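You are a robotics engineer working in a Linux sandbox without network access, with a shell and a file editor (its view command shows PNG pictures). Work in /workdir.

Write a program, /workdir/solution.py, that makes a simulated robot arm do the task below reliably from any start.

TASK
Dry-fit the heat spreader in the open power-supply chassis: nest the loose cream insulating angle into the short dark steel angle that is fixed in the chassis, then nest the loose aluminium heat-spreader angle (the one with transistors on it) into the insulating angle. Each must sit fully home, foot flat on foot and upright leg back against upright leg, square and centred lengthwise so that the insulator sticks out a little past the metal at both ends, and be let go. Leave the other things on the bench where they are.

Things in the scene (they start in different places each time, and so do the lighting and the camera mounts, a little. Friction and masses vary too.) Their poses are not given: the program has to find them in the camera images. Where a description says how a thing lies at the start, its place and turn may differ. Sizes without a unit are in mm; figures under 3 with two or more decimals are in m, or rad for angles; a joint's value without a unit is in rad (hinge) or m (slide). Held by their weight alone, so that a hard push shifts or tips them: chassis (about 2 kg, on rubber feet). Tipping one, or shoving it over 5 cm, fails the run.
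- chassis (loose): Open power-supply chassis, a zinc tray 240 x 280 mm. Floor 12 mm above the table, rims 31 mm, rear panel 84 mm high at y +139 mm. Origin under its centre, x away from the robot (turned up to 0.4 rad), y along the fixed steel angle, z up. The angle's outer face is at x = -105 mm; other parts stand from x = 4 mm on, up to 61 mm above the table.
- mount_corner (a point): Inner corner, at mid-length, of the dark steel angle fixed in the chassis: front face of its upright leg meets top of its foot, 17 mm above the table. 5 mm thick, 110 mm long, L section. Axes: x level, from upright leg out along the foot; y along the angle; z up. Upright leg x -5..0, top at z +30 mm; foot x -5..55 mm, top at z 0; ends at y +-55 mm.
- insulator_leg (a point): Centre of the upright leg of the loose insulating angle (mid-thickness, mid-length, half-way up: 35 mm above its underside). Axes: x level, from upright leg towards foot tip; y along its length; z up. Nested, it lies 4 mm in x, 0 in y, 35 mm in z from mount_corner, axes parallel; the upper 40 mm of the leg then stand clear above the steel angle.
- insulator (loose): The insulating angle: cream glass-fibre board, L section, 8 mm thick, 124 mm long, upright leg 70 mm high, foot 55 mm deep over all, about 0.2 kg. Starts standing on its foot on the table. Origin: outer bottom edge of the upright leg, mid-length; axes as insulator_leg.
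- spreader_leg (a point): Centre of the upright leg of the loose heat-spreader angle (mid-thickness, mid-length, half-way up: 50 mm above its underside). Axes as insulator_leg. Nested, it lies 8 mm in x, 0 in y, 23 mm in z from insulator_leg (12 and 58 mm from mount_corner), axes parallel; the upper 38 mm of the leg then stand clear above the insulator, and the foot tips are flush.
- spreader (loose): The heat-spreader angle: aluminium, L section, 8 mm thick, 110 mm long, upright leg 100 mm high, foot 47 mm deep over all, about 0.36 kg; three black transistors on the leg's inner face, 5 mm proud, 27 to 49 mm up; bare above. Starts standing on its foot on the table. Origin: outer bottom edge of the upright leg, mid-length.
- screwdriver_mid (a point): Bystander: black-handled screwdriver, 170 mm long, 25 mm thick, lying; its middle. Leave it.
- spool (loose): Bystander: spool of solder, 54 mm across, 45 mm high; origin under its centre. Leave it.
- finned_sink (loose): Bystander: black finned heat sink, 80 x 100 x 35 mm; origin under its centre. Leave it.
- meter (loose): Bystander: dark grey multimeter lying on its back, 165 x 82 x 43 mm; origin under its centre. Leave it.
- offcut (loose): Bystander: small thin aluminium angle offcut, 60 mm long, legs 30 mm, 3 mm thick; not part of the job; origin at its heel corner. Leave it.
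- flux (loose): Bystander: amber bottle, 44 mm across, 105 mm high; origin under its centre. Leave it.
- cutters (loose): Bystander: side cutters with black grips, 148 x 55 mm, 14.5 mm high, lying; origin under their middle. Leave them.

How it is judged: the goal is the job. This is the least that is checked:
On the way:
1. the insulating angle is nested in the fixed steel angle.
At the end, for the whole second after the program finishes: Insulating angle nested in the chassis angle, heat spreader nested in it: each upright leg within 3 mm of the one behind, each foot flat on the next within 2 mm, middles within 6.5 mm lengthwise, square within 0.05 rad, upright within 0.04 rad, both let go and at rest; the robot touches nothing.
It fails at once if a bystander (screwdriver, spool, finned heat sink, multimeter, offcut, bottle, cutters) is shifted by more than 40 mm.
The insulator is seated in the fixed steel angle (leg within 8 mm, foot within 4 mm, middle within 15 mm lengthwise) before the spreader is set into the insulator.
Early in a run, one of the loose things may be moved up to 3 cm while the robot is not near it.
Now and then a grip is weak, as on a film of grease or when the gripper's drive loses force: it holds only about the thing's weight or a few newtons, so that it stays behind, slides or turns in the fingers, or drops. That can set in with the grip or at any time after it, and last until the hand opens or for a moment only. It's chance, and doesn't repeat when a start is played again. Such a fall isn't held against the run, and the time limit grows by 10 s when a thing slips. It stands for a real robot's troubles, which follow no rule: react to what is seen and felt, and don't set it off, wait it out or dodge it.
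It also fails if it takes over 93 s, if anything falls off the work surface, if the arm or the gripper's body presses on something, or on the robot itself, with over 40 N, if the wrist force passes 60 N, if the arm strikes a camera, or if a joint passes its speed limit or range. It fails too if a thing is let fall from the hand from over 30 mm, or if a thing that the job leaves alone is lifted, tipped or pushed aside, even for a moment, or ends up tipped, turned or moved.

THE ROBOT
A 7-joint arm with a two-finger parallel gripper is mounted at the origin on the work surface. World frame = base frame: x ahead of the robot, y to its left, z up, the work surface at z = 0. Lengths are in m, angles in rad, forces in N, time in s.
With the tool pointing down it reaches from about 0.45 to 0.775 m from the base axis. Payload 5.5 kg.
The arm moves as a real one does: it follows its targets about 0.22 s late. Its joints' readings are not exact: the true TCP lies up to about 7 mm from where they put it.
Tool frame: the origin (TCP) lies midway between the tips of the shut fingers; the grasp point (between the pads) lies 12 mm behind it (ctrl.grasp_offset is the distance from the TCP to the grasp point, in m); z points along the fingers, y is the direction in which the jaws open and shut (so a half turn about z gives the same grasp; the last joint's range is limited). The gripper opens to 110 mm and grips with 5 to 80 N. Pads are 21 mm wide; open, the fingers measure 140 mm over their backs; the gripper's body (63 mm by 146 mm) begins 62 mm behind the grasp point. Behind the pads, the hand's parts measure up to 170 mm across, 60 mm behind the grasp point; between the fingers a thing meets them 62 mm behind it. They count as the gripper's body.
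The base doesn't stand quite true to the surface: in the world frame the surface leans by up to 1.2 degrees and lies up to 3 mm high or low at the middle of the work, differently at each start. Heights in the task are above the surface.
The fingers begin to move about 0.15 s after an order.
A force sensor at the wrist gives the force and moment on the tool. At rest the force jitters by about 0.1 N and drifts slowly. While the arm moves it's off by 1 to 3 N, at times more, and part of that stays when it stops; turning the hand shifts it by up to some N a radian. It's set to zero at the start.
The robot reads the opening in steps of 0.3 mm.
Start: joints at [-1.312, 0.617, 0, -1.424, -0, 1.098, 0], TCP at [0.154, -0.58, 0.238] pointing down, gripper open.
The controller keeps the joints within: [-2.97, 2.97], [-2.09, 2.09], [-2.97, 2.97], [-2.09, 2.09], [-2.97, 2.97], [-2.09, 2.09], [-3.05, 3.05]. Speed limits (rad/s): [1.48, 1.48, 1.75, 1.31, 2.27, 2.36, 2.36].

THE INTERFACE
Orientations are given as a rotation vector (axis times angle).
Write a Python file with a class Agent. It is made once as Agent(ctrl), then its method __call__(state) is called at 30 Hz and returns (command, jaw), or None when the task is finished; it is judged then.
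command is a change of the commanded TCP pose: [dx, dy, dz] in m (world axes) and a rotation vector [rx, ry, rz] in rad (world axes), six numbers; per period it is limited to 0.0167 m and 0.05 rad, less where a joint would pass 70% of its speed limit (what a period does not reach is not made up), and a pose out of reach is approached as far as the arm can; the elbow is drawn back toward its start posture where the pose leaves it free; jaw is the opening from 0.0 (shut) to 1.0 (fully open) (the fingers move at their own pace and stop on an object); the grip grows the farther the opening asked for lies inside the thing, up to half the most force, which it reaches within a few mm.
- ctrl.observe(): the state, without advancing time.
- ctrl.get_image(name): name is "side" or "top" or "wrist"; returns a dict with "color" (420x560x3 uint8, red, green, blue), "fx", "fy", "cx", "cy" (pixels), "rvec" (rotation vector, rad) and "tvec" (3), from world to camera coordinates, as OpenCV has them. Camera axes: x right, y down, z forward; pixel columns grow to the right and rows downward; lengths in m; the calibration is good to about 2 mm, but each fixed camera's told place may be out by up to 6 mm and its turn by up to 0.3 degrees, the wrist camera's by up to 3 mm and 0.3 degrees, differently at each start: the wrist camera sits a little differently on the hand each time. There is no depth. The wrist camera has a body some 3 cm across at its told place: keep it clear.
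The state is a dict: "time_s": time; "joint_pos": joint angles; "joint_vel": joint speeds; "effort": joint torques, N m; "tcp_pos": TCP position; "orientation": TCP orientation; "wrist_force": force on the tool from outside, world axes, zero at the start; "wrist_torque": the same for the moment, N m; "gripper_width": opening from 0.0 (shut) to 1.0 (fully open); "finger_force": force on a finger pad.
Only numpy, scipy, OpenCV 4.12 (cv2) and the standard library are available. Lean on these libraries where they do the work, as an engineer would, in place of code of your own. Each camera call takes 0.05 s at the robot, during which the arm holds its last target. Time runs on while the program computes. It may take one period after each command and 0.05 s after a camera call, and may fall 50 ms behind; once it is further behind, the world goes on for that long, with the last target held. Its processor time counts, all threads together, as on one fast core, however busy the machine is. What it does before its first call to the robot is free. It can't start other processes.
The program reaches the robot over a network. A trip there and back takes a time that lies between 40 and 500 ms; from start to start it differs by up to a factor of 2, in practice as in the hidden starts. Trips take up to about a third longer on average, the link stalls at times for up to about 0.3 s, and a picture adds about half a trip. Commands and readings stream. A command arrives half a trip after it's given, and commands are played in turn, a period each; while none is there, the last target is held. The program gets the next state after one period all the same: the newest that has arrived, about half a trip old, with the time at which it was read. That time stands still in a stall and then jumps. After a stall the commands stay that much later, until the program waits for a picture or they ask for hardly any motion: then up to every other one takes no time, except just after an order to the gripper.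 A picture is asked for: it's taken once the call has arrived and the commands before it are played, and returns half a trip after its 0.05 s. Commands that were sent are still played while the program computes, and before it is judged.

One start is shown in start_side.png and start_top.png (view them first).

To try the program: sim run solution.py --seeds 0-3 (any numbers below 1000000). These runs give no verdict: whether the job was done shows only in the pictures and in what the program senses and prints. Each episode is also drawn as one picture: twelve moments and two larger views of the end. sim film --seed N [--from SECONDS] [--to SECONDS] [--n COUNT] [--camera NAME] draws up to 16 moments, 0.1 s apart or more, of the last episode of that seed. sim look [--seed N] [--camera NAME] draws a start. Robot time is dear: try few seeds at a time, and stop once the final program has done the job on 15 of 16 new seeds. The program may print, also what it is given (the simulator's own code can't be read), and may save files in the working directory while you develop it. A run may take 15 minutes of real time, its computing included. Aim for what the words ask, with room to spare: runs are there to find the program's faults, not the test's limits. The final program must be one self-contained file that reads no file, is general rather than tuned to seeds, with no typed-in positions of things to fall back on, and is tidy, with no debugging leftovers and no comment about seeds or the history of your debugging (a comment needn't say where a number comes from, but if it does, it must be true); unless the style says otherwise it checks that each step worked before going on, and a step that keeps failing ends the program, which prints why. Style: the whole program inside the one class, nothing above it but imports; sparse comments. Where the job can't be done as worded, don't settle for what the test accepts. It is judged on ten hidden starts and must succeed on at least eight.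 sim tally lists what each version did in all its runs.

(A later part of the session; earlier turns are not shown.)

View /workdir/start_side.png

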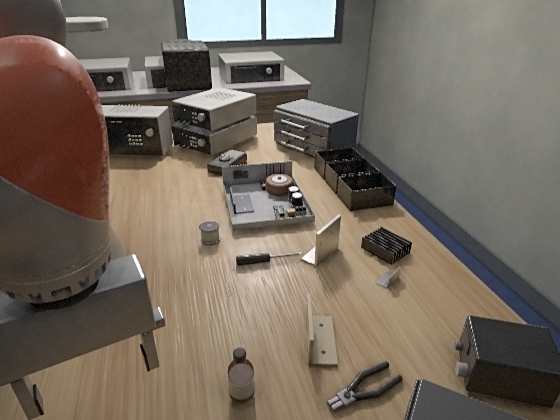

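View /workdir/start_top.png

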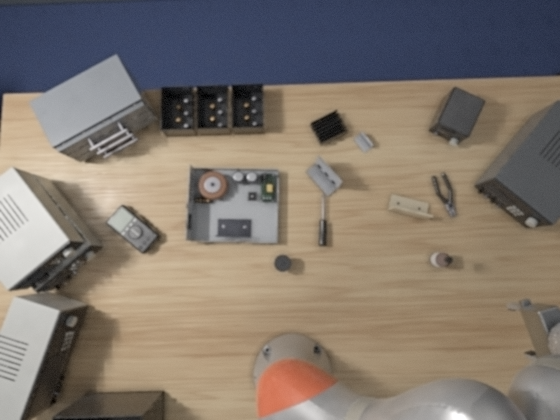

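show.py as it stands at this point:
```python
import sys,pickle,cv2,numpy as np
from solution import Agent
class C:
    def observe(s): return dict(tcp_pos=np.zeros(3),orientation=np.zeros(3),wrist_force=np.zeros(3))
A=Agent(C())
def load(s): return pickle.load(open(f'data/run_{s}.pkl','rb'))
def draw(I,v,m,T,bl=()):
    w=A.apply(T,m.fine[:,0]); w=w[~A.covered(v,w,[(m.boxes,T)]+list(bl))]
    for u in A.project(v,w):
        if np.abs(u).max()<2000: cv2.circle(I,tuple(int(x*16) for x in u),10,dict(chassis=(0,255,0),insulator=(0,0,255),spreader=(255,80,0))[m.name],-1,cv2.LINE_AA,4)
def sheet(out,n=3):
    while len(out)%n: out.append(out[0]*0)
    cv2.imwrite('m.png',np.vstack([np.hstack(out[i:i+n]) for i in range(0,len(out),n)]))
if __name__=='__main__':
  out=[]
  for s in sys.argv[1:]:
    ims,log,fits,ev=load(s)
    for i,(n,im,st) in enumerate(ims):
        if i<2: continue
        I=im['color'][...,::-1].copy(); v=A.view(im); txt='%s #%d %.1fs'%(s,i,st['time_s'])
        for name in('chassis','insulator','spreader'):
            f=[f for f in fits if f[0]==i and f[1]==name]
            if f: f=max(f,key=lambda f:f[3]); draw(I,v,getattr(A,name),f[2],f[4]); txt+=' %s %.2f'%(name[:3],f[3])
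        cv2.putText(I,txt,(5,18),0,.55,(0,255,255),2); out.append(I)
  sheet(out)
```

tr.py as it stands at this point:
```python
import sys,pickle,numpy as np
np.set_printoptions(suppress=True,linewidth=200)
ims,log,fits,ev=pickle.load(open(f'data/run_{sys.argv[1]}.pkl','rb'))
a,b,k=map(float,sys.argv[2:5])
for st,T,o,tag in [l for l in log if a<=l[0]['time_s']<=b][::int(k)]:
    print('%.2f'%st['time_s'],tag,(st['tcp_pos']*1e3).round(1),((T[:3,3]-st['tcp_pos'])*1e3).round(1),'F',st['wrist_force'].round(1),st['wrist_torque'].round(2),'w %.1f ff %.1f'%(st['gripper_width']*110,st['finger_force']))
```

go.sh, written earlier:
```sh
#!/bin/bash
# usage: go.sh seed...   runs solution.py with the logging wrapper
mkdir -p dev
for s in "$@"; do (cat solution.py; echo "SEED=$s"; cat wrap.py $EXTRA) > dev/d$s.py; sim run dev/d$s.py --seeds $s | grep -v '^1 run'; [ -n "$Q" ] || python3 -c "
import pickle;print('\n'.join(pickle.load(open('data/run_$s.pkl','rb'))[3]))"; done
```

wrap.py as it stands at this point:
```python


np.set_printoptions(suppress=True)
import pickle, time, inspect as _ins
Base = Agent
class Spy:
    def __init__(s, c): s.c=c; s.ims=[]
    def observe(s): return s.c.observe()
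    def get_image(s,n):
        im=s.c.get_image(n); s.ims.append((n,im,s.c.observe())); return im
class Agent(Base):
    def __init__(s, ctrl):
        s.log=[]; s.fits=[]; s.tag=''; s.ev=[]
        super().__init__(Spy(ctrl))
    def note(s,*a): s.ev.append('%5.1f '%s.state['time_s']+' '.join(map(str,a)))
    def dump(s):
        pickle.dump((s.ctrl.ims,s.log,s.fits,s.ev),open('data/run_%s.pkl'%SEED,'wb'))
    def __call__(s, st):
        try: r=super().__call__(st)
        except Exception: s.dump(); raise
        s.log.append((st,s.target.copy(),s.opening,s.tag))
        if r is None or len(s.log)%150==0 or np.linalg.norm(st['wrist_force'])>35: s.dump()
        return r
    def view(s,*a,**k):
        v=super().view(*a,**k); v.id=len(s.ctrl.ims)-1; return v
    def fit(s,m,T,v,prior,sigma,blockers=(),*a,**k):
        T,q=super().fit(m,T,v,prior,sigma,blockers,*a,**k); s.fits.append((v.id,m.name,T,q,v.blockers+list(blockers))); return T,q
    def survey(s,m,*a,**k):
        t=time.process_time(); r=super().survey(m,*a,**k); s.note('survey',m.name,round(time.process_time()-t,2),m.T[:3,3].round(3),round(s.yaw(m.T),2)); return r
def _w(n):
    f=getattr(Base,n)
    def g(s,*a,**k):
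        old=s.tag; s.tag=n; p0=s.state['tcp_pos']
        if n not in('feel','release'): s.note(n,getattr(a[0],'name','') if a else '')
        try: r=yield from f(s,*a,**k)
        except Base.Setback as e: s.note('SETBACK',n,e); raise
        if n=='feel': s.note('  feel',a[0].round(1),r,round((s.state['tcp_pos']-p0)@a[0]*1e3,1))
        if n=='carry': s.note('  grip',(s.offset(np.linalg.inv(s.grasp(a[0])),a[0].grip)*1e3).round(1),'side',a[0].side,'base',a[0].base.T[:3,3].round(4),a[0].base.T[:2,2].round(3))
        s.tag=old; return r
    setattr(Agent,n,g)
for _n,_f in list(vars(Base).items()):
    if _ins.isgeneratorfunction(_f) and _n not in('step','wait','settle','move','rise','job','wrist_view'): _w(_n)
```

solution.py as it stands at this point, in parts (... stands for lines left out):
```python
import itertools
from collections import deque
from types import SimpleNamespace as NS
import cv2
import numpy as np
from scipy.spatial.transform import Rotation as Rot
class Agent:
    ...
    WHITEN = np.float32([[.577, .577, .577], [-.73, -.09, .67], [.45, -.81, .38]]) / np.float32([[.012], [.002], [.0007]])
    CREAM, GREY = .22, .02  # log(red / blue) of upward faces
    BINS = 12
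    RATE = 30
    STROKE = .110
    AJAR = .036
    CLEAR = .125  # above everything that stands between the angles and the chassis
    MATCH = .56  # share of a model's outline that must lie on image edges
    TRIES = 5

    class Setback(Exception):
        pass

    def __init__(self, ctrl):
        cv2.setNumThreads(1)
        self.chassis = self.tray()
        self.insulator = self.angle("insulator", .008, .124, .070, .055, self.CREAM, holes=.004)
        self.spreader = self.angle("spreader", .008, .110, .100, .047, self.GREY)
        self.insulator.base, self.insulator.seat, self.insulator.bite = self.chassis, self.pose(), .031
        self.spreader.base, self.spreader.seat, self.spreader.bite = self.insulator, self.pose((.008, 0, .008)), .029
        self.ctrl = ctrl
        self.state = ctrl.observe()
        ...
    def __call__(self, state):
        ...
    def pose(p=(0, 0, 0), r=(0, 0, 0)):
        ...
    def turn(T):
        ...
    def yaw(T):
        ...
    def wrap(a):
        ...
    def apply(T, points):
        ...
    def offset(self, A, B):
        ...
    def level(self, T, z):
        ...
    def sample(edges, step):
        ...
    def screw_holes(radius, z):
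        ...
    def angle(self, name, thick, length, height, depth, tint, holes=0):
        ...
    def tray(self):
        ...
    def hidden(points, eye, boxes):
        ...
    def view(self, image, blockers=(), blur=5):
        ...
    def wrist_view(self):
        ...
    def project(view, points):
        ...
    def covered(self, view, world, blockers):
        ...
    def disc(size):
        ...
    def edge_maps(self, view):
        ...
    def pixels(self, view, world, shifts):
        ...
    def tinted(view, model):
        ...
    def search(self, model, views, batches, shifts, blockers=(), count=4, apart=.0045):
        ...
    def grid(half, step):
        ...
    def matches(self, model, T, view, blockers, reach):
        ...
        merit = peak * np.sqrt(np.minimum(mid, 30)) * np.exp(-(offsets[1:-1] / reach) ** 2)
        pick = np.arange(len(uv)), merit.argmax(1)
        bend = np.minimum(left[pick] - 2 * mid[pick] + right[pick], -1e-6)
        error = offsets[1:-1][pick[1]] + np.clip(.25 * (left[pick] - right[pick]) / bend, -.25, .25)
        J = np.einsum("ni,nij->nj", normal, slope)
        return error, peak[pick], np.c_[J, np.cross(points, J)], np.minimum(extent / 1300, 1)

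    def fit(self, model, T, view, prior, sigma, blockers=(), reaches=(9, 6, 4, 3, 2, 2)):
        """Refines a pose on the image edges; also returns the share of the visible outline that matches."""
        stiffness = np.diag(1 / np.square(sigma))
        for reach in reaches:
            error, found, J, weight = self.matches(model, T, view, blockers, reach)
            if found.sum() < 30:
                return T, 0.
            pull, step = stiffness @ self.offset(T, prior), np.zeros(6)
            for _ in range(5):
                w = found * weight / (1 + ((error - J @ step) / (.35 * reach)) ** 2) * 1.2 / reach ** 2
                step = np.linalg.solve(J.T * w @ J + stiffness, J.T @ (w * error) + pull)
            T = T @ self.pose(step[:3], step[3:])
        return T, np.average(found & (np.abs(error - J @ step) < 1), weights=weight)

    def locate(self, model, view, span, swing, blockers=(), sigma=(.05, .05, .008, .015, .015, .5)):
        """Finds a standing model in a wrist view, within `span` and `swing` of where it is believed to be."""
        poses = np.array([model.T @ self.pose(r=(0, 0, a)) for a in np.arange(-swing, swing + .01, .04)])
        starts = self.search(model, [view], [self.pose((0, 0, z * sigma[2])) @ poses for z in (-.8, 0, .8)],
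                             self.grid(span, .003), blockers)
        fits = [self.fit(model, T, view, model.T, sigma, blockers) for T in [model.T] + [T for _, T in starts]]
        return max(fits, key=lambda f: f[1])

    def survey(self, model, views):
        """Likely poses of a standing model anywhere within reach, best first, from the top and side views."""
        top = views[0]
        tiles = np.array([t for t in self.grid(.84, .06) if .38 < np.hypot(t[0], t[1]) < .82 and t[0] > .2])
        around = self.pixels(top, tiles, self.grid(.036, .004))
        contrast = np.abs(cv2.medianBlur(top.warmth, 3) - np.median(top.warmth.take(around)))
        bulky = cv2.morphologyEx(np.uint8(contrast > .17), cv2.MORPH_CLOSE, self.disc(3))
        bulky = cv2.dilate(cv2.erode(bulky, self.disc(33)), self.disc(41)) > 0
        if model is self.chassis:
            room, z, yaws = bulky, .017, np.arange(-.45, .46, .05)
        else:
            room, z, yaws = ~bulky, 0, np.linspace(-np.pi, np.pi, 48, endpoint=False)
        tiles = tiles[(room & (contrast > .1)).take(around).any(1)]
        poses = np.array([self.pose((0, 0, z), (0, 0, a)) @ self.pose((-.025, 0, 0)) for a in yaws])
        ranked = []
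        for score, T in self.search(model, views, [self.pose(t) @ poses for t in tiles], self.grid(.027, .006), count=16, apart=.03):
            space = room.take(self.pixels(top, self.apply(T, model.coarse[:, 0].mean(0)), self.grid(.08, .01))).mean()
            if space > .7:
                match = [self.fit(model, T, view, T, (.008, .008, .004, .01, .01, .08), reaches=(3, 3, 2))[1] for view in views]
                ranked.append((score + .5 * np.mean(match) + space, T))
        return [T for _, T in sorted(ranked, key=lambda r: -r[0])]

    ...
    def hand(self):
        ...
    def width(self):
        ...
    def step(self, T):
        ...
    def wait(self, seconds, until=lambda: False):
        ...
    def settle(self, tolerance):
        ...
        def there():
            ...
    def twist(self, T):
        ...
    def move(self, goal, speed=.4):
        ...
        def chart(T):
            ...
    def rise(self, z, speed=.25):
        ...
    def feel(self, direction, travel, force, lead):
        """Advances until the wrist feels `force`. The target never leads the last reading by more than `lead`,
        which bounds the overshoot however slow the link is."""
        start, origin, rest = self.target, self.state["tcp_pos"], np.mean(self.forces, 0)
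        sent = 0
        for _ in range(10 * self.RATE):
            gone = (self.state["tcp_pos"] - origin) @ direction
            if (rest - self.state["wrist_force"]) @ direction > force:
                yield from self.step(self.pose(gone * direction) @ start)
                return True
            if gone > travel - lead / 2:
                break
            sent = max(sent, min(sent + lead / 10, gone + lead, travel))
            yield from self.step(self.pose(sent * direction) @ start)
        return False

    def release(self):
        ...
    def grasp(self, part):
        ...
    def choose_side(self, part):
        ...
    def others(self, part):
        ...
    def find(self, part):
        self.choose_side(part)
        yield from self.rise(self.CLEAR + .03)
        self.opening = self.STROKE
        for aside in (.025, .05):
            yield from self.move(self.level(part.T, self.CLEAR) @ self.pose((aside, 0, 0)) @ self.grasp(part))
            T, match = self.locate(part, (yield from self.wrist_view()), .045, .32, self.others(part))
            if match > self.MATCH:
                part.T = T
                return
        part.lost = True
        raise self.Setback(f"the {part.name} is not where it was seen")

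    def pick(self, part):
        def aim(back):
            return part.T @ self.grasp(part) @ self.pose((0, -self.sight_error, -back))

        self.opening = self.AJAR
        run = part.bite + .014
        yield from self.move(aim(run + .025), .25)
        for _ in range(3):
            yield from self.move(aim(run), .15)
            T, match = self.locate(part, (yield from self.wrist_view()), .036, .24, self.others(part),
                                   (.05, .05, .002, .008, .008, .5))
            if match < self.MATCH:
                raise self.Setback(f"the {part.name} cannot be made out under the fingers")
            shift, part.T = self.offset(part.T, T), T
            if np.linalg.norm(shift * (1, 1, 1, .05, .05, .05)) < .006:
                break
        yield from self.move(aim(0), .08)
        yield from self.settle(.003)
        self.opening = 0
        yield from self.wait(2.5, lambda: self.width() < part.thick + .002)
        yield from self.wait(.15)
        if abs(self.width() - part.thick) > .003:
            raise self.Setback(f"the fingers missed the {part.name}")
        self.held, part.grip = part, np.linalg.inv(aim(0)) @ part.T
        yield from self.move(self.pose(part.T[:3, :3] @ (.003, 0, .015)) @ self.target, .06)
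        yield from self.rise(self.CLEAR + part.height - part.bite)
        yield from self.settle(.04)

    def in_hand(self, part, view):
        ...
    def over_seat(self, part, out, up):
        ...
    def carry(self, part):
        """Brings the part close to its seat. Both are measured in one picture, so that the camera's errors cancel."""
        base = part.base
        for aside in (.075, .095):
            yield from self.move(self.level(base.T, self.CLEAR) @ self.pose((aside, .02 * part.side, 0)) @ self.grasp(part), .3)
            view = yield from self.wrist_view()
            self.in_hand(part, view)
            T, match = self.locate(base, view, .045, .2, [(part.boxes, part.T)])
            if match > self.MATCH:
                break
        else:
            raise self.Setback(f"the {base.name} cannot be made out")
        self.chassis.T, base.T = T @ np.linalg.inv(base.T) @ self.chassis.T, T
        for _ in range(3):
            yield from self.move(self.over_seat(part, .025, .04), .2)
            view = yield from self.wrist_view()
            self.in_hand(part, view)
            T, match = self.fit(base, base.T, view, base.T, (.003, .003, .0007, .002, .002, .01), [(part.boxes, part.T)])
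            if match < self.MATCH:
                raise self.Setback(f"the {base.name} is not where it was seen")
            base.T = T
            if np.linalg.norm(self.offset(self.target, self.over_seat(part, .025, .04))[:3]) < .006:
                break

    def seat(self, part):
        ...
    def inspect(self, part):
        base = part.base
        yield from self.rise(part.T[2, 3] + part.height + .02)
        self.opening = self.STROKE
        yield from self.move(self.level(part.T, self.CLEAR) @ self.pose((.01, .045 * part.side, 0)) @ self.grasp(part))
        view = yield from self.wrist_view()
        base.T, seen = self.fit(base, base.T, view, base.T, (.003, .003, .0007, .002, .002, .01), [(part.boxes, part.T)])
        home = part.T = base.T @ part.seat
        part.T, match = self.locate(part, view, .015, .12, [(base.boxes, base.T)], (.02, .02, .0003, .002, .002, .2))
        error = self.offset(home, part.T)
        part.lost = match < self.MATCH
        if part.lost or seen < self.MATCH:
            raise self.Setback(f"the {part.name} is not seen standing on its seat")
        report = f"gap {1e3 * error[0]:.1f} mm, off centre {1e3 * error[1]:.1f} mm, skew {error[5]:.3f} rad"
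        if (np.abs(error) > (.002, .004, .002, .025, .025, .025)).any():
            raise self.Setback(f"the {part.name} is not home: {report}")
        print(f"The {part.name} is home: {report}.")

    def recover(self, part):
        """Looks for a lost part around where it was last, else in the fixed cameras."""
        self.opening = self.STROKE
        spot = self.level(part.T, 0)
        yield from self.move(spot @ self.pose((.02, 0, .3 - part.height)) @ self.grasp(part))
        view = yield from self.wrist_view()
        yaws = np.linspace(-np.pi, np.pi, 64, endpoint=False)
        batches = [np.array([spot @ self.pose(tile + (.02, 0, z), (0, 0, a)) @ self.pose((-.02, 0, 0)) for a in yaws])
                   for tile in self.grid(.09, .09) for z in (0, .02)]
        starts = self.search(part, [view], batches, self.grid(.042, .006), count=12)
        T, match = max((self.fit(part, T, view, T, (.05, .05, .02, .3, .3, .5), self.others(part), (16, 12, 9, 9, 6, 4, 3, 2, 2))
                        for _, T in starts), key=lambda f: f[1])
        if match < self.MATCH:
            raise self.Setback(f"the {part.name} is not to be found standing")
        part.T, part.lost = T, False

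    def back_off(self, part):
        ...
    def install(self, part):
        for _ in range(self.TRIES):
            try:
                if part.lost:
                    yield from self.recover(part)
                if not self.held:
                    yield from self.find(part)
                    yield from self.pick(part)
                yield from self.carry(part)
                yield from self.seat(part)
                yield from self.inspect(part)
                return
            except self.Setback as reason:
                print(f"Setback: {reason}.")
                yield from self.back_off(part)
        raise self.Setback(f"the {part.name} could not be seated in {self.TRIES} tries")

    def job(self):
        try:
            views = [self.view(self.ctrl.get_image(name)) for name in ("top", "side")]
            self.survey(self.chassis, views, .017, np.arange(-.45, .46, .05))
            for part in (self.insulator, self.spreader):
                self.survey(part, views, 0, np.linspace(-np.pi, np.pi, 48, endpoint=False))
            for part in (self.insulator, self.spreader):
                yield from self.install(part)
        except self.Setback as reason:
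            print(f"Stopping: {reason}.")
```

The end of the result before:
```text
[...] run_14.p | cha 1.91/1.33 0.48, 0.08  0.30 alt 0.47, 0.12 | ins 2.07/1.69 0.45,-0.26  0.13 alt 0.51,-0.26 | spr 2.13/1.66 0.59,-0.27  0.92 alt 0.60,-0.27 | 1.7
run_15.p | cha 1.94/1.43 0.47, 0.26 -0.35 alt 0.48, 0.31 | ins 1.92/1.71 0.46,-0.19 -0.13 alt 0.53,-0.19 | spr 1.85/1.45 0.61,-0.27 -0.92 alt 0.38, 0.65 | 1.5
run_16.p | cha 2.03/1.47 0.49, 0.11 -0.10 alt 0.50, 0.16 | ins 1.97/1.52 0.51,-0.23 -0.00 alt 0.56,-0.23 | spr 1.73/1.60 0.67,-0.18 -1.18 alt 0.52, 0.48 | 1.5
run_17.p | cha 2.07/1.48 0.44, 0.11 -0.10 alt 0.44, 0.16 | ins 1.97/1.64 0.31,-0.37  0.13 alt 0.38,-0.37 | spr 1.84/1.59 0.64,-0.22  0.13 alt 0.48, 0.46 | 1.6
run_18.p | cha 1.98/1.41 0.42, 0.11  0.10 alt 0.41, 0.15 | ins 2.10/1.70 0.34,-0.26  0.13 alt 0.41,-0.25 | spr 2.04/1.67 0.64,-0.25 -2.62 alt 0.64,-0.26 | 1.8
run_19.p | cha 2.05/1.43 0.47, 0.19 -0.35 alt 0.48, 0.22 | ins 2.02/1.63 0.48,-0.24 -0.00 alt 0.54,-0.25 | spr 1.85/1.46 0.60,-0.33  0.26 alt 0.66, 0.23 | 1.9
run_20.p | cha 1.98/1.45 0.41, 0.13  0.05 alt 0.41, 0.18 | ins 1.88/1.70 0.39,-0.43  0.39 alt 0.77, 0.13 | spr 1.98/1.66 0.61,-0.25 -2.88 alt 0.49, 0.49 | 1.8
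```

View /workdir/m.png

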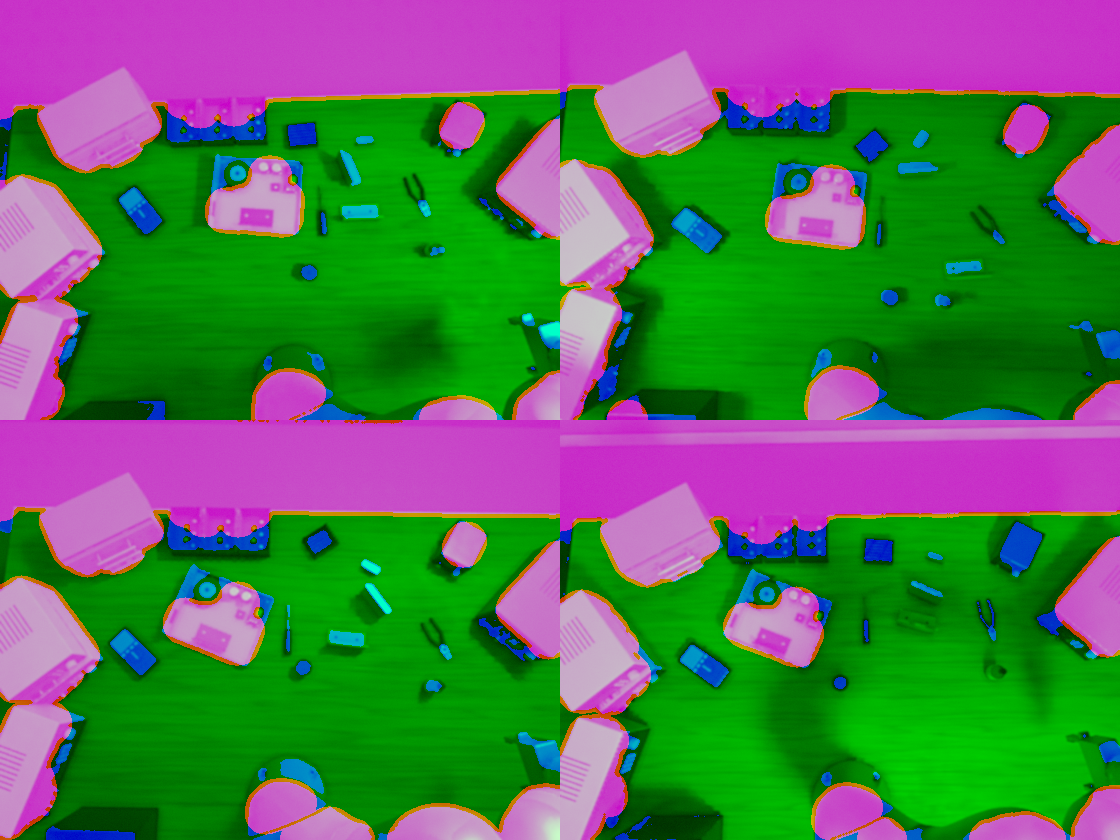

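```bash
cd /workdir; python3 - <<'E'
s=open('solution.py').read()
s=s.replace("""            self.survey(self.chassis, views, .017, np.arange(-.45, .46, .05))
            for part in (self.insulator, self.spreader):
                self.survey(part, views, 0, np.linspace(-np.pi, np.pi, 48, endpoint=False))
""","""            for model in (self.chassis, self.insulator, self.spreader):
                model.leads = self.survey(model, views)
                if not model.leads:
                    raise self.Setback(f"the {model.name} is not to be seen on the bench")
                model.T = model.leads.pop(0)
""")
s=s.replace("""        self.held, part.grip = part, np.linalg.inv(aim(0)) @ part.T
        yield from self.move(self.pose(part.T[:3, :3] @ (.003, 0, .015)) @ self.target, .06)
""","""        self.held, part.grip, part.leads = part, np.linalg.inv(aim(0)) @ part.T, []
        yield from self.move(self.pose(.002 * part.T[:3, 0] + (0, 0, .004)) @ self.target, .04)
        yield from self.settle(.001)
        if self.state["finger_force"] < self.FIRM:
            yield from self.feel(-part.T[:3, 2], .004, 4, .001)
            yield from self.release()
            raise self.Setback(f"the grip on the {part.name} is weak")
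""")
s=s.replace("    TRIES = 5","    FIRM = 20\n    TRIES = 5")
s=s.replace("""        if match < self.MATCH:
            raise self.Setback(f"the {part.name} is not to be found standing")""","""        if match < self.MATCH:
            if part.leads:
                part.T = part.leads.pop(0)
            raise self.Setback(f"the {part.name} is not to be found standing")""")
open('solution.py','w').write(s)
w=open('wrap.py').read()
w=w.replace("m.T[:3,3].round(3),round(s.yaw(m.T),2)","r[0][:3,3].round(3),round(s.yaw(r[0]),2)")
open('wrap.py','w').write(w)
E
cat > drop.py <<'E'

Logged=Agent
class Agent(Logged):
    n=0
    def __call__(s,st):
        r=super().__call__(st)
        if r is not None and s.tag in('carry','seat') and s.held is (s.spreader if SEED%2 else s.insulator):
            s.n+=1; k=[12,22,32,42,75][SEED//2%5]
            if k<s.n<k+6: return r[0],.0095/.11
        return r
E
EXTRA=drop.py Q=1 ./go.sh 101 102 103 105 106 107| grep -v -e printed
```

```text
seed 101: ran (41.49 s, 5.55 s of it while the program computed)
  peaks (forces smoothed over 0.04 s; joint_speed as a share of its limit): {'wrist_N': 9.74, 'joint_speed': 0.5}
    The insulator is home: gap -0.0 mm, off centre -1.6 mm, skew 0.003 rad.
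    Setback: the spreader slipped out of the fingers.
    Setback: the spreader is not to be found standing.
    Setback: the spreader is not to be found standing.
    Setback: the spreader is not to be found standing.
    Setback: the spreader is not to be found standing.
    Stopping: the spreader could not be seated in 5 tries.
seed 101 drawn, picture: /workdir/pics/film_31_101.png
seed 102: ran (72.66 s, 4.73 s of it while the program computed)
  peaks (forces smoothed over 0.04 s; joint_speed as a share of its limit): {'wrist_N': 16.54, 'joint_speed': 0.46}
    Setback: the insulator slipped out of the fingers.
    Setback: the grip on the insulator is weak.
    The insulator is home: gap -0.1 mm, off centre -1.3 mm, skew 0.001 rad.
    The spreader is home: gap 0.6 mm, off centre -1.2 mm, skew -0.007 rad.
seed 102 drawn, picture: /workdir/pics/film_32_102.png
seed 103: ran (61.51 s, 5.05 s of it while the program computed)
  peaks (forces smoothed over 0.04 s; joint_speed as a share of its limit): {'wrist_N': 10.08, 'joint_speed': 0.49}
    The insulator is home: gap -1.5 mm, off centre -1.0 mm, skew 0.003 rad.
    Setback: the spreader slipped out of the fingers.
    Setback: the fingers missed the spreader.
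    Setback: the spreader cannot be made out under the fingers.
    Setback: the spreader is not where it was seen.
    Setback: the spreader cannot be made out under the fingers.
    Stopping: the spreader could not be seated in 5 tries.
seed 103 drawn, picture: /workdir/pics/film_33_103.png
seed 105: ran (55.03 s, 5.59 s of it while the program computed)
  peaks (forces smoothed over 0.04 s; joint_speed as a share of its limit): {'wrist_N': 15.18, 'joint_speed': 0.5}
    The insulator is home: gap 0.2 mm, off centre -0.9 mm, skew 0.002 rad.
    Setback: the spreader slipped out of the fingers.
    Setback: the spreader is not where it was seen.
    Setback: the spreader cannot be made out under the fingers.
    Setback: the spreader cannot be made out under the fingers.
    Setback: the spreader cannot be made out under the fingers.
    Stopping: the spreader could not be seated in 5 tries.
seed 105 drawn, picture: /workdir/pics/film_34_105.png
seed 106: ran (28.28 s, 5.67 s of it while the program computed)
  peaks (forces smoothed over 0.04 s; joint_speed as a share of its limit): {'wrist_N': 4.23, 'joint_speed': 0.44}
    Setback: the insulator slipped out of the fingers.
    Setback: the insulator is not where it was seen.
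    Setback: the insulator is not where it was seen.
    Setback: the insulator is not to be found standing.
    Setback: the insulator is not to be found standing.
    Stopping: the insulator could not be seated in 5 tries.
seed 106 drawn, picture: /workdir/pics/film_35_106.png
seed 107: ran (64.33 s, 5.13 s of it while the program computed)
  peaks (forces smoothed over 0.04 s; joint_speed as a share of its limit): {'wrist_N': 10.21, 'joint_speed': 0.52}
    The insulator is home: gap 0.3 mm, off centre -0.9 mm, skew -0.003 rad.
    Setback: the spreader slipped out of the fingers.
    Setback: the fingers missed the spreader.
    Setback: the fingers missed the spreader.
    Setback: the fingers missed the spreader.
    Setback: the fingers missed the spreader.
    Stopping: the spreader could not be seated in 5 tries.
seed 107 drawn, picture: /workdir/pics/film_36_107.png
```

```bash
cd /workdir; cat > rec.py <<'E'
from show import *
out=[]
for s in sys.argv[1:]:
    ims,log,fits,ev=load(s); t=[float(e.split()[0]) for e in ev if 'slipped' in e][0]
    for i in [i for i,m in enumerate(ims) if m[2]['time_s']>t+.2][:3]:
        im=ims[i][1]; I=im['color'][...,::-1].copy(); v=A.view(im); txt='%s #%d'%(s,i)
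        f=[f for f in fits if f[0]==i]
        if f: f=max(f,key=lambda f:f[3]); draw(I,v,getattr(A,f[1]),f[2],f[4]); txt+=' %.2f'%f[3]
        cv2.putText(I,txt,(5,18),0,.55,(0,255,255),2); out.append(I)
sheet(out)
E
python3 rec.py 101 103 105 106 107; for s in 101 102 103 105 106 107; do cp data/run_$s.pkl data/run_k$s.pkl; done; python3 -c "
import pickle;print('\n'.join(pickle.load(open('data/run_102.pkl','rb'))[3][5:20]))"
```

View /workdir/m.png

```text
  4.7 pick insulator
  9.9 carry insulator
 11.1 SETBACK carry the insulator slipped out of the fingers
 11.1 back_off insulator
 11.5 recover insulator
 13.2 find insulator
 15.4 pick insulator
 29.9   feel [-0.   0.1 -1. ] False 3.1
 30.2 SETBACK pick the grip on the insulator is weak
 30.2 back_off insulator
 31.1 find insulator
 32.2 pick insulator
 37.5 carry insulator
 41.2   grip [  1.4  -1.2   3.  -49.4  -1.3   1.9] side -1 base [0.4162 0.2369 0.0191] [ 0.001 -0.01 ]
 41.2 seat insulator
```

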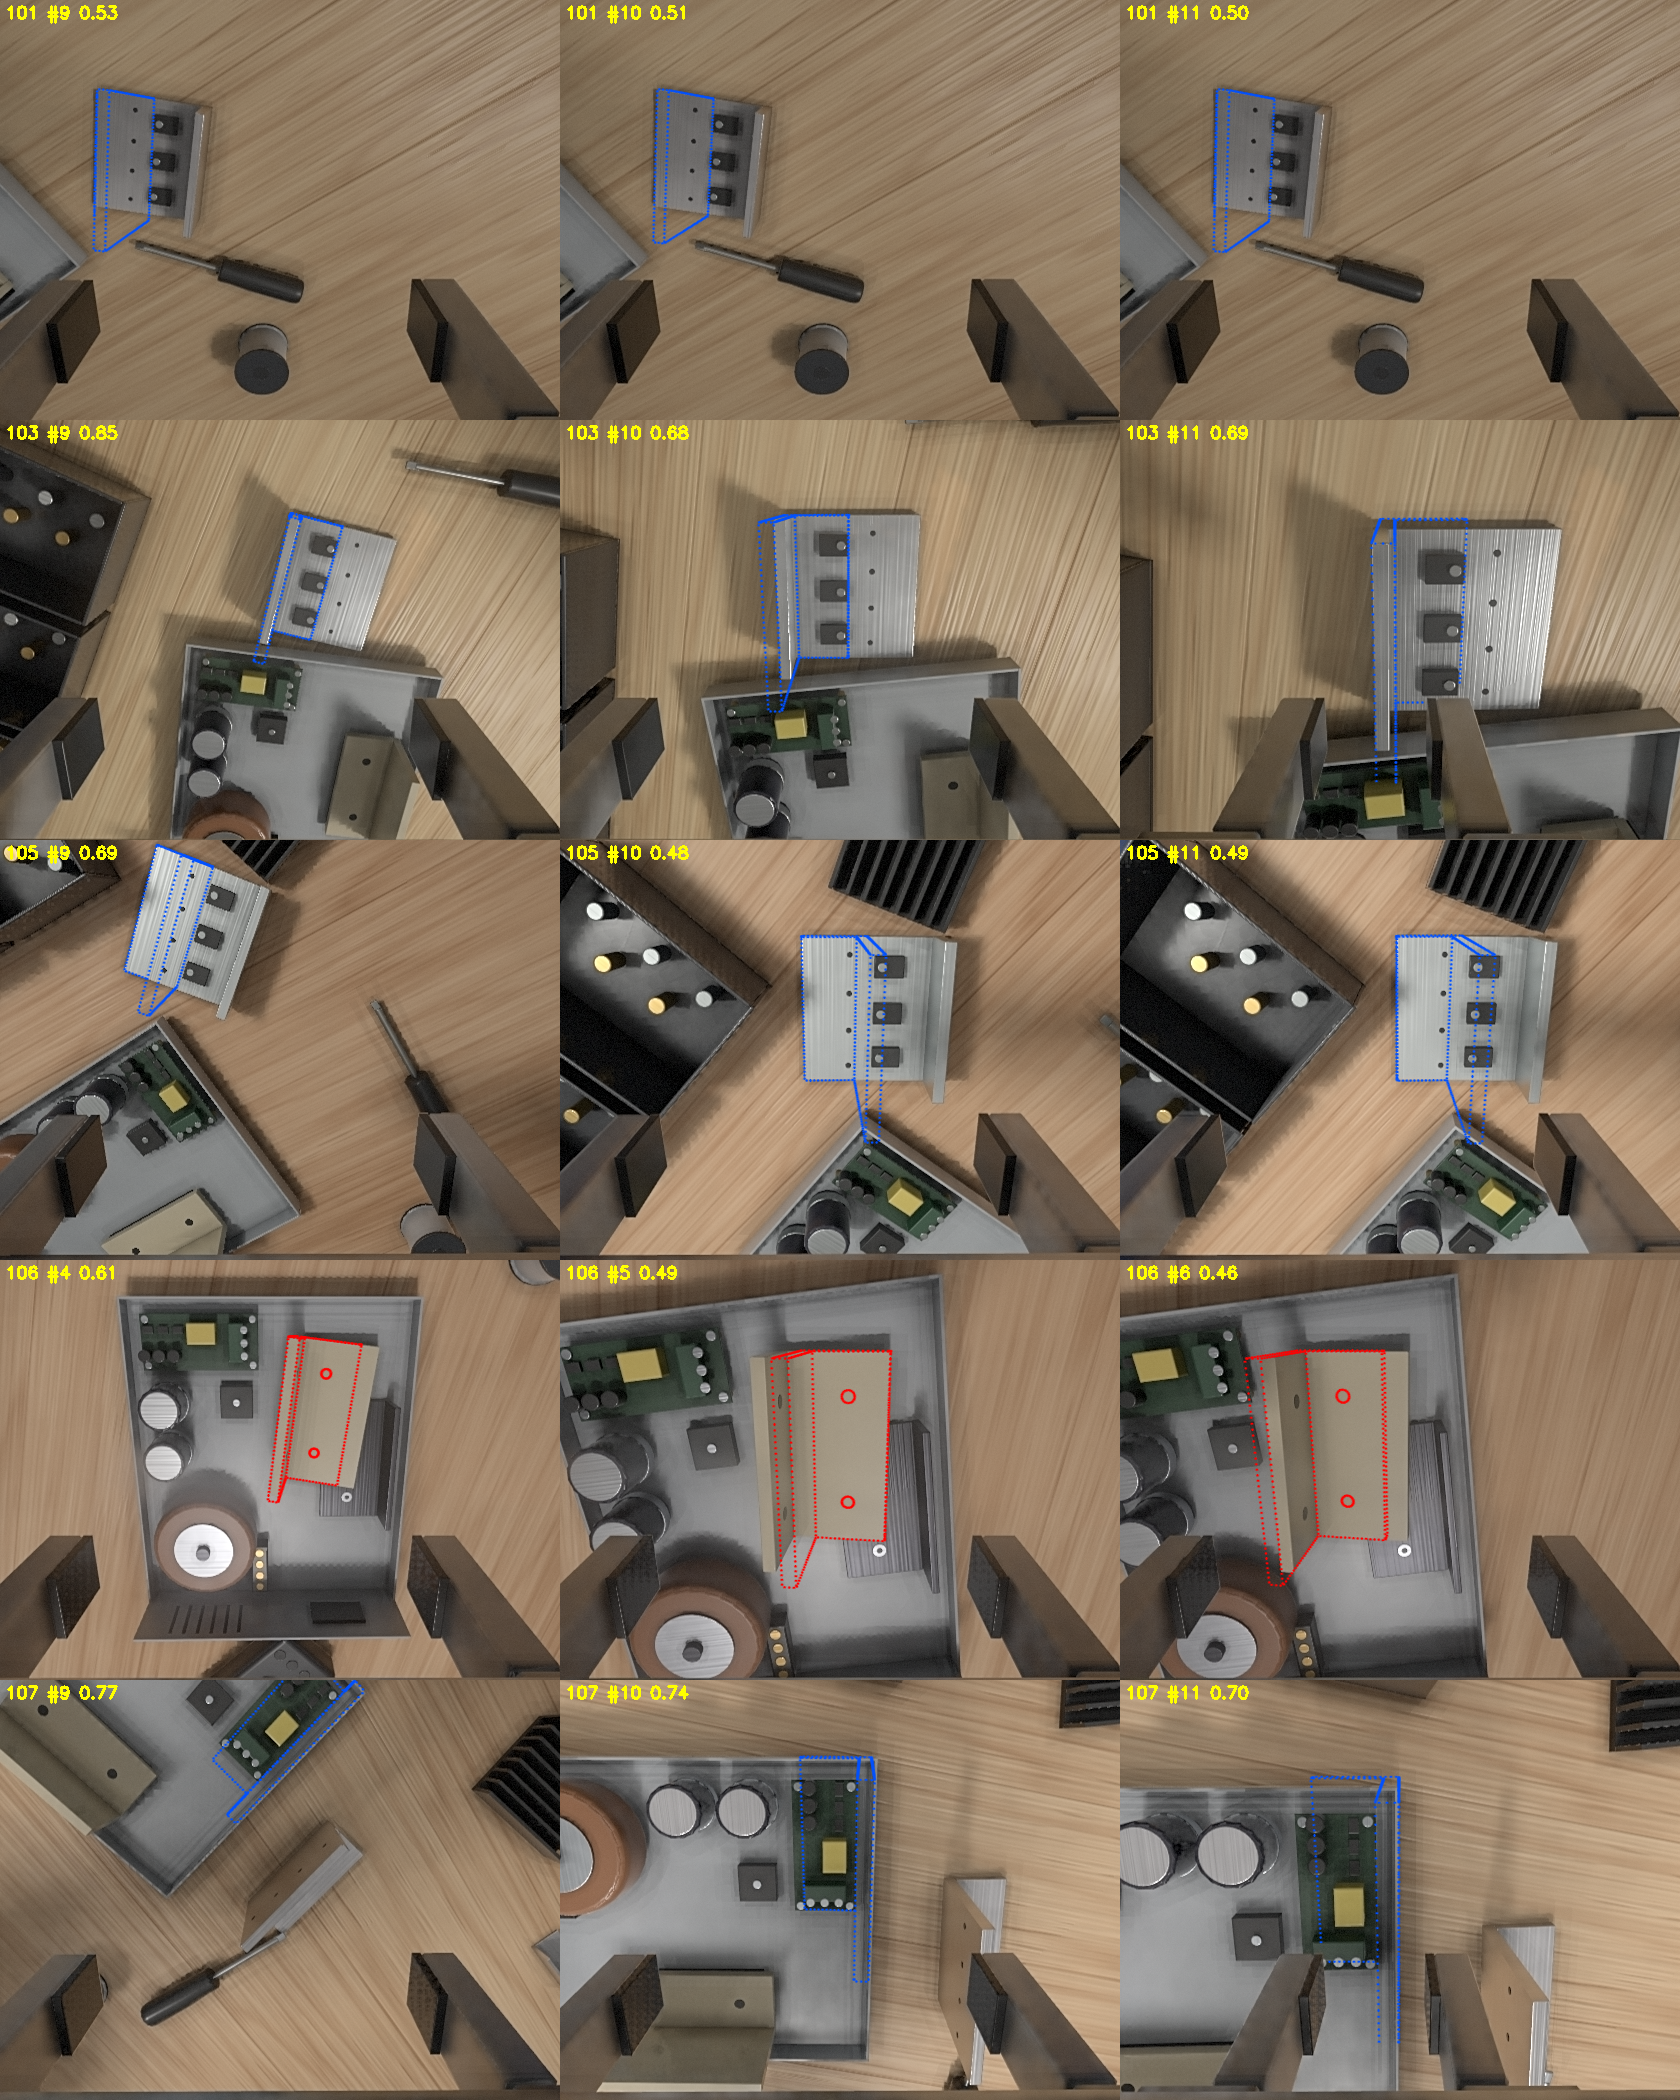

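```bash
cd /workdir; cat > weak.py <<'E'
import glob,pickle,numpy as np,itertools
N=0
for f in sorted(glob.glob('data/run_[0-9]*')+glob.glob('data/run_k[45].pkl')):
    ims,log,fits,ev=pickle.load(open(f,'rb'))
    for k,g in itertools.groupby(log,lambda l:l[2]==0 and .06<l[0]['gripper_width']<.08):
        g=list(g)
        if k and len(g)>8:
            N+=1; ff=np.array([l[0]['finger_force'] for l in g]); t=np.array([l[0]['time_s'] for l in g]); w=np.flatnonzero(ff[2:]<24)+2
            if len(w): print(f,'held %.1f-%.1f'%(t[0],t[-1]),'weak %.1f-%.1f'%(t[w[0]],t[w[-1]]),np.median(ff[w]).round(1))
print(N)
E
python3 weak.py; python3 tr.py 102 17.5 22 5
```

```text
data/run_101.pkl held 31.6-34.0 weak 34.0-34.0 0.0
data/run_102.pkl held 8.3-11.0 weak 10.9-11.0 0.0
data/run_102.pkl held 19.2-29.8 weak 19.4-29.8 4.8
data/run_103.pkl held 32.5-35.5 weak 35.5-35.5 0.0
data/run_105.pkl held 29.1-32.1 weak 32.1-32.1 0.0
data/run_106.pkl held 9.0-12.3 weak 12.3-12.3 0.0
data/run_107.pkl held 28.7-32.0 weak 29.2-32.0 21.0
data/run_17.pkl held 8.5-9.6 weak 8.7-9.6 5.8
data/run_20.pkl held 7.9-21.2 weak 8.8-8.9 19.3
data/run_20.pkl held 30.1-31.2 weak 30.3-31.2 10.2
50
17.62 pick [583.3  -4.6  80.4] [ 0.   0.  -0.2] F [ 0.2  0.2 -0.1] [-0.09 -0.02  0.  ] w 36.0 ff 0.0
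17.79 pick [583.3  -4.5  80.4] [ 0.1  0.6 -6.6] F [ 0.1  0.1 -0.1] [-0.1  -0.03  0.  ] w 36.0 ff 0.0
17.96 pick [583.3  -4.5  79.5] [  0.1   1.9 -18.2] F [-0.1  0.   0.5] [-0.09 -0.03  0.  ] w 36.0 ff 0.0
18.12 pick [583.4  -3.9  73.6] [  0.2   2.6 -25. ] F [-0.3  0.3  0.4] [-0.1  -0.01  0.  ] w 36.0 ff 0.0
18.29 pick [583.5  -2.8  63.5] [  0.2   2.7 -26.2] F [-0.   0.3  0.2] [-0.11 -0.01  0.  ] w 36.0 ff 0.0
18.46 pick [583.6  -1.6  51.6] [  0.1   1.7 -17.1] F [ 0.6 -0.5 -0.1] [-0.1  -0.02 -0.  ] w 36.0 ff 0.0
18.62 pick [583.6  -0.5  41.3] [ 0.1  0.7 -6.7] F [-0.1 -0.3 -0.3] [-0.1  -0.01 -0.  ] w 36.0 ff 0.0
18.79 pick [583.6  -0.   36.5] [ 0.1  0.2 -1.9] F [ 0.1  0.4 -0.1] [-0.09 -0.01 -0.  ] w 36.0 ff 0.0
18.95 pick [583.7   0.1  35.1] [ 0.   0.  -0.5] F [ 0.  -0.1 -0. ] [-0.09 -0.02  0.  ] w 36.0 ff 0.0
19.12 pick [583.7   0.1  34.7] [ 0.   0.  -0.1] F [ 0.2 -0.   0.1] [-0.1  -0.02 -0.  ] w 16.3 ff 0.0
19.29 pick [583.7   0.1  34.6] [0.1 0.  0.1] F [-0.4 -0.   2.2] [-0.1   0.14  0.  ] w 7.9 ff 40.0
19.45 pick [583.7   0.1  34.6] [1.9 0.5 3.8] F [-0.1  0.1  0.6] [-0.11  0.06 -0.  ] w 7.9 ff 5.2
19.62 pick [583.9   0.2  35.2] [1.7 0.4 3.4] F [-0.1  0.1 -0.6] [-0.12  0.08  0.  ] w 7.9 ff 4.8
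19.78 pick [585.    0.5  37.2] [0.7 0.2 1.3] F [-0.4  0.1 -0.2] [-0.12  0.08  0.  ] w 7.9 ff 4.8
19.96 feel [585.4   0.6  38.2] [0.3 0.1 0. ] F [-0.3 -0.1 -0.4] [-0.12  0.08  0.  ] w 7.9 ff 4.8
20.12 feel [585.5   0.7  38.4] [ 0.1  0.  -0.3] F [-0.4 -0.1 -0. ] [-0.13  0.09  0.  ] w 7.9 ff 4.8
20.29 feel [585.6   0.7  38.3] [ 0.1  0.  -0.1] F [-0.4 -0.2  0.5] [-0.14  0.09  0.  ] w 7.9 ff 4.8
20.46 feel [585.6   0.7  38.2] [ 0.1  0.  -0.1] F [-0.1 -0.2  0.5] [-0.13  0.1   0.01] w 7.9 ff 4.8
20.62 feel [585.6   0.7  38.1] [ 0.   0.  -0.2] F [-0.4 -0.1  0.4] [-0.13  0.1   0.01] w 7.9 ff 4.8
20.79 feel [585.6   0.7  38. ] [ 0.   0.  -0.2] F [-0.5 -0.1  0.5] [-0.13  0.1   0.  ] w 7.9 ff 4.8
20.96 feel [585.6   0.7  38. ] [ 0.  -0.  -0.2] F [-0.3 -0.   0.3] [-0.13  0.1   0.01] w 7.9 ff 4.8
21.12 feel [585.6   0.7  37.9] [ 0.   0.  -0.1] F [-0.2  0.   0.5] [-0.11  0.1   0.  ] w 7.9 ff 4.8
21.29 feel [585.6   0.7  37.8] [ 0.1  0.  -0.1] F [-0.3 -0.1  0.5] [-0.13  0.1   0.01] w 7.9 ff 4.8
21.46 feel [585.6   0.7  37.7] [ 0.1  0.  -0.1] F [-0.3 -0.   0.5] [-0.13  0.09  0.01] w 7.9 ff 4.8
21.62 feel [585.6   0.7  37.7] [ 0.   0.  -0.1] F [-0.4 -0.1  0.5] [-0.12  0.09  0.  ] w 7.9 ff 4.8
21.79 feel [585.6   0.7  37.6] [ 0.1  0.  -0.1] F [-0.4  0.1  0.5] [-0.13  0.09  0.  ] w 7.9 ff 4.8
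21.95 feel [585.6   0.7  37.6] [ 0.1 -0.  -0.1] F [-0.3  0.   0.6] [-0.13  0.1   0.01] w 7.9 ff 4.8
```

```bash
cd /workdir; python3 - <<'E'
import re
s=open('solution.py').read()
def rep(a,b,n=1):
    global s
    assert s.count(a)>=1,a
    s=s.replace(a,b)
rep("def fit(self, model, T, view, prior","def fit(self, model, T, views, prior")
rep("error, found, J, weight = self.matches(model, T, view, blockers, reach)","rows = [self.matches(model, T, view, blockers, reach) for view in views]\n            error, found, J, weight = map(np.concatenate, zip(*rows))")
s=re.sub(r"(self\.fit\(\w+, [\w.]+, )view,",r"\1[view],",s)
rep("FIRM = 20","FIRM = 14  # least pad force of a sound grip")
rep("""            yield from self.feel(-part.T[:3, 2], .004, 4, .001)
""","")
rep("""        start, origin, rest = self.target, self.state["tcp_pos"], np.mean(self.forces, 0)
        sent = 0
""","""        start, rest, sent = self.target, np.mean(self.forces, 0), 0
""")
rep('(self.state["tcp_pos"] - origin)','(self.state["tcp_pos"] - start[:3, 3])')
rep("""            shift, part.T = self.offset(part.T, T), T
            if np.linalg.norm(shift * (1, 1, 1, .05, .05, .05)) < .006:
                break
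""","""            part.T = T
            if np.linalg.norm(self.offset(self.hand(), aim(run)) * (1, 1, 1, .05, .05, .05)) < .007:
                break
        else:
            raise self.Setback(f"the hand cannot line up with the {part.name}")
""")
rep("    def survey(",'''    def track(self, model, view, front):
        """Updates the pose of a model that has not moved and is now partly hidden by `front`."""
        fits = [self.fit(model, model.T @ self.pose((x, 0, 0)), [view], model.T, (.003, .003, .0007, .002, .002, .01),
                         [(front.boxes, front.T)], (5, 4, 3, 2, 2)) for x in (-.002, 0, .002)]
        T, match = max(fits, key=lambda f: f[1])
        if match < self.MATCH:
            T, match = self.locate(model, view, .015, .08, [(front.boxes, front.T)], (.02, .02, .001, .003, .003, .1))
        if match < self.MATCH:
            raise self.Setback(f"the {model.name} is not where it was seen")
        model.T = T

    def survey(''')
a=s.index("            T, match = self.fit(base, base.T"); b=s.index("            if np.linalg.norm(self.offset(self.target, self.over_seat")
s=s[:a]+"            self.track(base, view, part)\n"+s[b:]
a=s.index("        base.T, seen = self.fit("); b=s.index("        home = part.T = base.T")
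s=s[:a]+"        self.track(base, view, part)\n"+s[b:]
rep("if part.lost or seen < self.MATCH:","if part.lost:")
rep("if (np.abs(error) > (.002, .004, .002, .025, .025, .025)).any():","if error[0] > .002 or (np.abs(error) > (.004, .004, .002, .025, .025, .025)).any():")
a=s.index("    def recover("); b=s.index("    def job(")
s=s[:a]+'''    def fallen(self, part, views, spot):
        """The best pose of a part near `spot`, on its foot or on its back, and how well it matches."""
        yaws = np.linspace(-np.pi, np.pi, 64, endpoint=False)
        fits = []
        for rest in (self.pose((-.02, 0, 0)), self.pose((part.height / 2, 0, 0), (0, -np.pi / 2, 0))):
            poses = np.array([self.pose(r=(0, 0, a)) @ rest for a in yaws])
            batches = [self.pose(spot + tile + (0, 0, z)) @ poses for tile in self.grid(.09, .09) for z in (.002, .018)]
            for score, T in self.search(part, views, batches, self.grid(.042, .006), count=6, apart=.015):
                T, match = self.fit(part, T, views, T, (.05, .05, .02, .3, .3, .5), self.others(part), (12, 9, 9, 6, 4, 3, 2, 2))
                fits.append((score + match, T, match))
        return max(fits, key=lambda f: f[0])[1:]

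    def recover(self, part):
        """Looks for a lost part from two sides of where it was last."""
        self.opening = self.STROKE
        above = self.level(part.T, .3 - part.height + part.bite)
        yield from self.rise(.3)
        views = []
        for x in (-.06, .08):
            yield from self.move(above @ self.pose((x, 0, 0)) @ self.grasp(part))
            views.append((yield from self.wrist_view()))
        T, match = self.fallen(part, views, above[:3, 3] * (1, 1, 0))
        if match > self.MATCH and T[2, 2] > .85:
            part.T, part.lost = T, False
            return
        if part.leads:
            part.T = part.leads.pop(0)
        elif match > self.MATCH:
            raise self.Failure(f"the {part.name} has toppled, and its leg cannot be gripped from above")
        raise self.Setback(f"the {part.name} is not to be found")

    def back_off(self, part):
        if self.held and self.width() < part.thick / 2:
            part.T, part.lost, self.held = self.hand() @ part.grip, True, None
        if not self.held:
            yield from self.release()
        yield from self.rise(self.CLEAR + part.height - part.bite)

    def install(self, part, placed=False):
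        for attempt in range(self.TRIES):
            try:
                if attempt:
                    yield from self.back_off(part)
                if part.lost:
                    yield from self.recover(part)
                    if part.base is self.insulator and np.linalg.norm(self.offset(part.base.T, part.T)[:3]) < .15:
                        yield from self.install(part.base, placed=True)
                if attempt or not placed:
                    if not self.held:
                        yield from self.find(part)
                        yield from self.pick(part)
                    yield from self.carry(part)
                    yield from self.seat(part)
                yield from self.inspect(part)
                return
            except self.Setback as reason:
                print(f"Setback: {reason}.")
        raise self.Failure(f"the {part.name} could not be seated in {self.TRIES} tries")

'''+s[b:]
rep("""    class Setback(Exception):
        pass
""",'''    class Setback(Exception):
        """A step went wrong and can be tried again."""

    class Failure(Exception):
        """The job cannot be finished."""
''')
rep('raise self.Setback(f"the {model.name} is not to be seen on the bench")','raise self.Failure(f"the {model.name} is not to be seen on the bench")')
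rep("""        except self.Setback as reason:
            print(f"Stopping""","""        except self.Failure as reason:
            print(f"Stopping""")
rep("view, .015, .12, [(base.boxes, base.T)], (","view, .015, .12, self.others(part), (")
open('solution.py','w').write(s)
w=open('wrap.py').read()
w=w.replace("s.fits.append((v.id,m.name,T,q,v.blockers+list(blockers)))","s.fits+=[(u.id,m.name,T,q,u.blockers+list(blockers)) for u in v]")
open('wrap.py','w').write(w)
E
cat > t7.py <<'E'
from show import *
import time
A.others=lambda p:[]
for s,i in(('k101',9),('k102',4),('k103',9),('k105',9),('k106',4),('k107',9)):
    ims,log,fits,ev=load(s); f=[f for f in fits if f[0]==i][0]; m=getattr(A,f[1])
    V=[A.view(ims[j][1],[[f for f in fits if f[0]==j][0][4][0]],7) for j in(i,i+1)]
    t=time.process_time(); T,q=A.fallen(m,V,ims[i][2]['tcp_pos']*(1,1,0)); print(s,round(q,2),T[:3,3].round(3),T[2,2].round(2),round(time.process_time()-t,1))
E
OPENBLAS_NUM_THREADS=1 python3 t7.py; EXTRA=drop.py Q=1 ./go.sh 107 108 109| grep -v -e printed
```

```text
k101 0.88 [ 0.513 -0.022 -0.   ] 0.01 1.5
k102 0.82 [ 0.579 -0.    -0.006] 1.0 1.3
k103 0.74 [0.65  0.082 0.006] -0.03 1.2
k105 0.88 [ 0.669 -0.003  0.005] -0.0 1.4
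k106 0.92 [0.496 0.201 0.018] 0.13 1.4
k107 0.77 [ 0.59  -0.012 -0.   ] 1.0 1.3
seed 107: ran (39.18 s, 4.25 s of it while the program computed)
  peaks (forces smoothed over 0.04 s; joint_speed as a share of its limit): {'wrist_N': 10.13, 'joint_speed': 0.52}
    The insulator is home: gap 0.4 mm, off centre -0.8 mm, skew -0.003 rad.
    Setback: the spreader slipped out of the fingers.
    Stopping: the spreader has toppled, and its leg cannot be gripped from above.
seed 107 drawn, picture: /workdir/pics/film_37_107.png
seed 108: ran (33.67 s, 4.83 s of it while the program computed)
  peaks (forces smoothed over 0.04 s; joint_speed as a share of its limit): {'wrist_N': 4.36, 'joint_speed': 0.62}
    Setback: the insulator slipped out of the fingers.
    Setback: the insulator is not where it was seen.
    Stopping: the insulator has toppled, and its leg cannot be gripped from above.
seed 108 drawn, picture: /workdir/pics/film_38_108.png
seed 109: ran (77.46 s, 5.67 s of it while the program computed)
  peaks (forces smoothed over 0.04 s; joint_speed as a share of its limit): {'wrist_N': 10.17, 'joint_speed': 0.63}
    Setback: the grip on the insulator is weak.
    The insulator is home: gap 0.2 mm, off centre -1.2 mm, skew -0.001 rad.
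    Setback: the spreader slipped out of the fingers.
    The insulator is home: gap 1.2 mm, off centre 0.8 mm, skew 0.006 rad.
    The spreader is home: gap 0.1 mm, off centre -2.1 mm, skew 0.004 rad.
seed 109 drawn, picture: /workdir/pics/film_39_109.png
```

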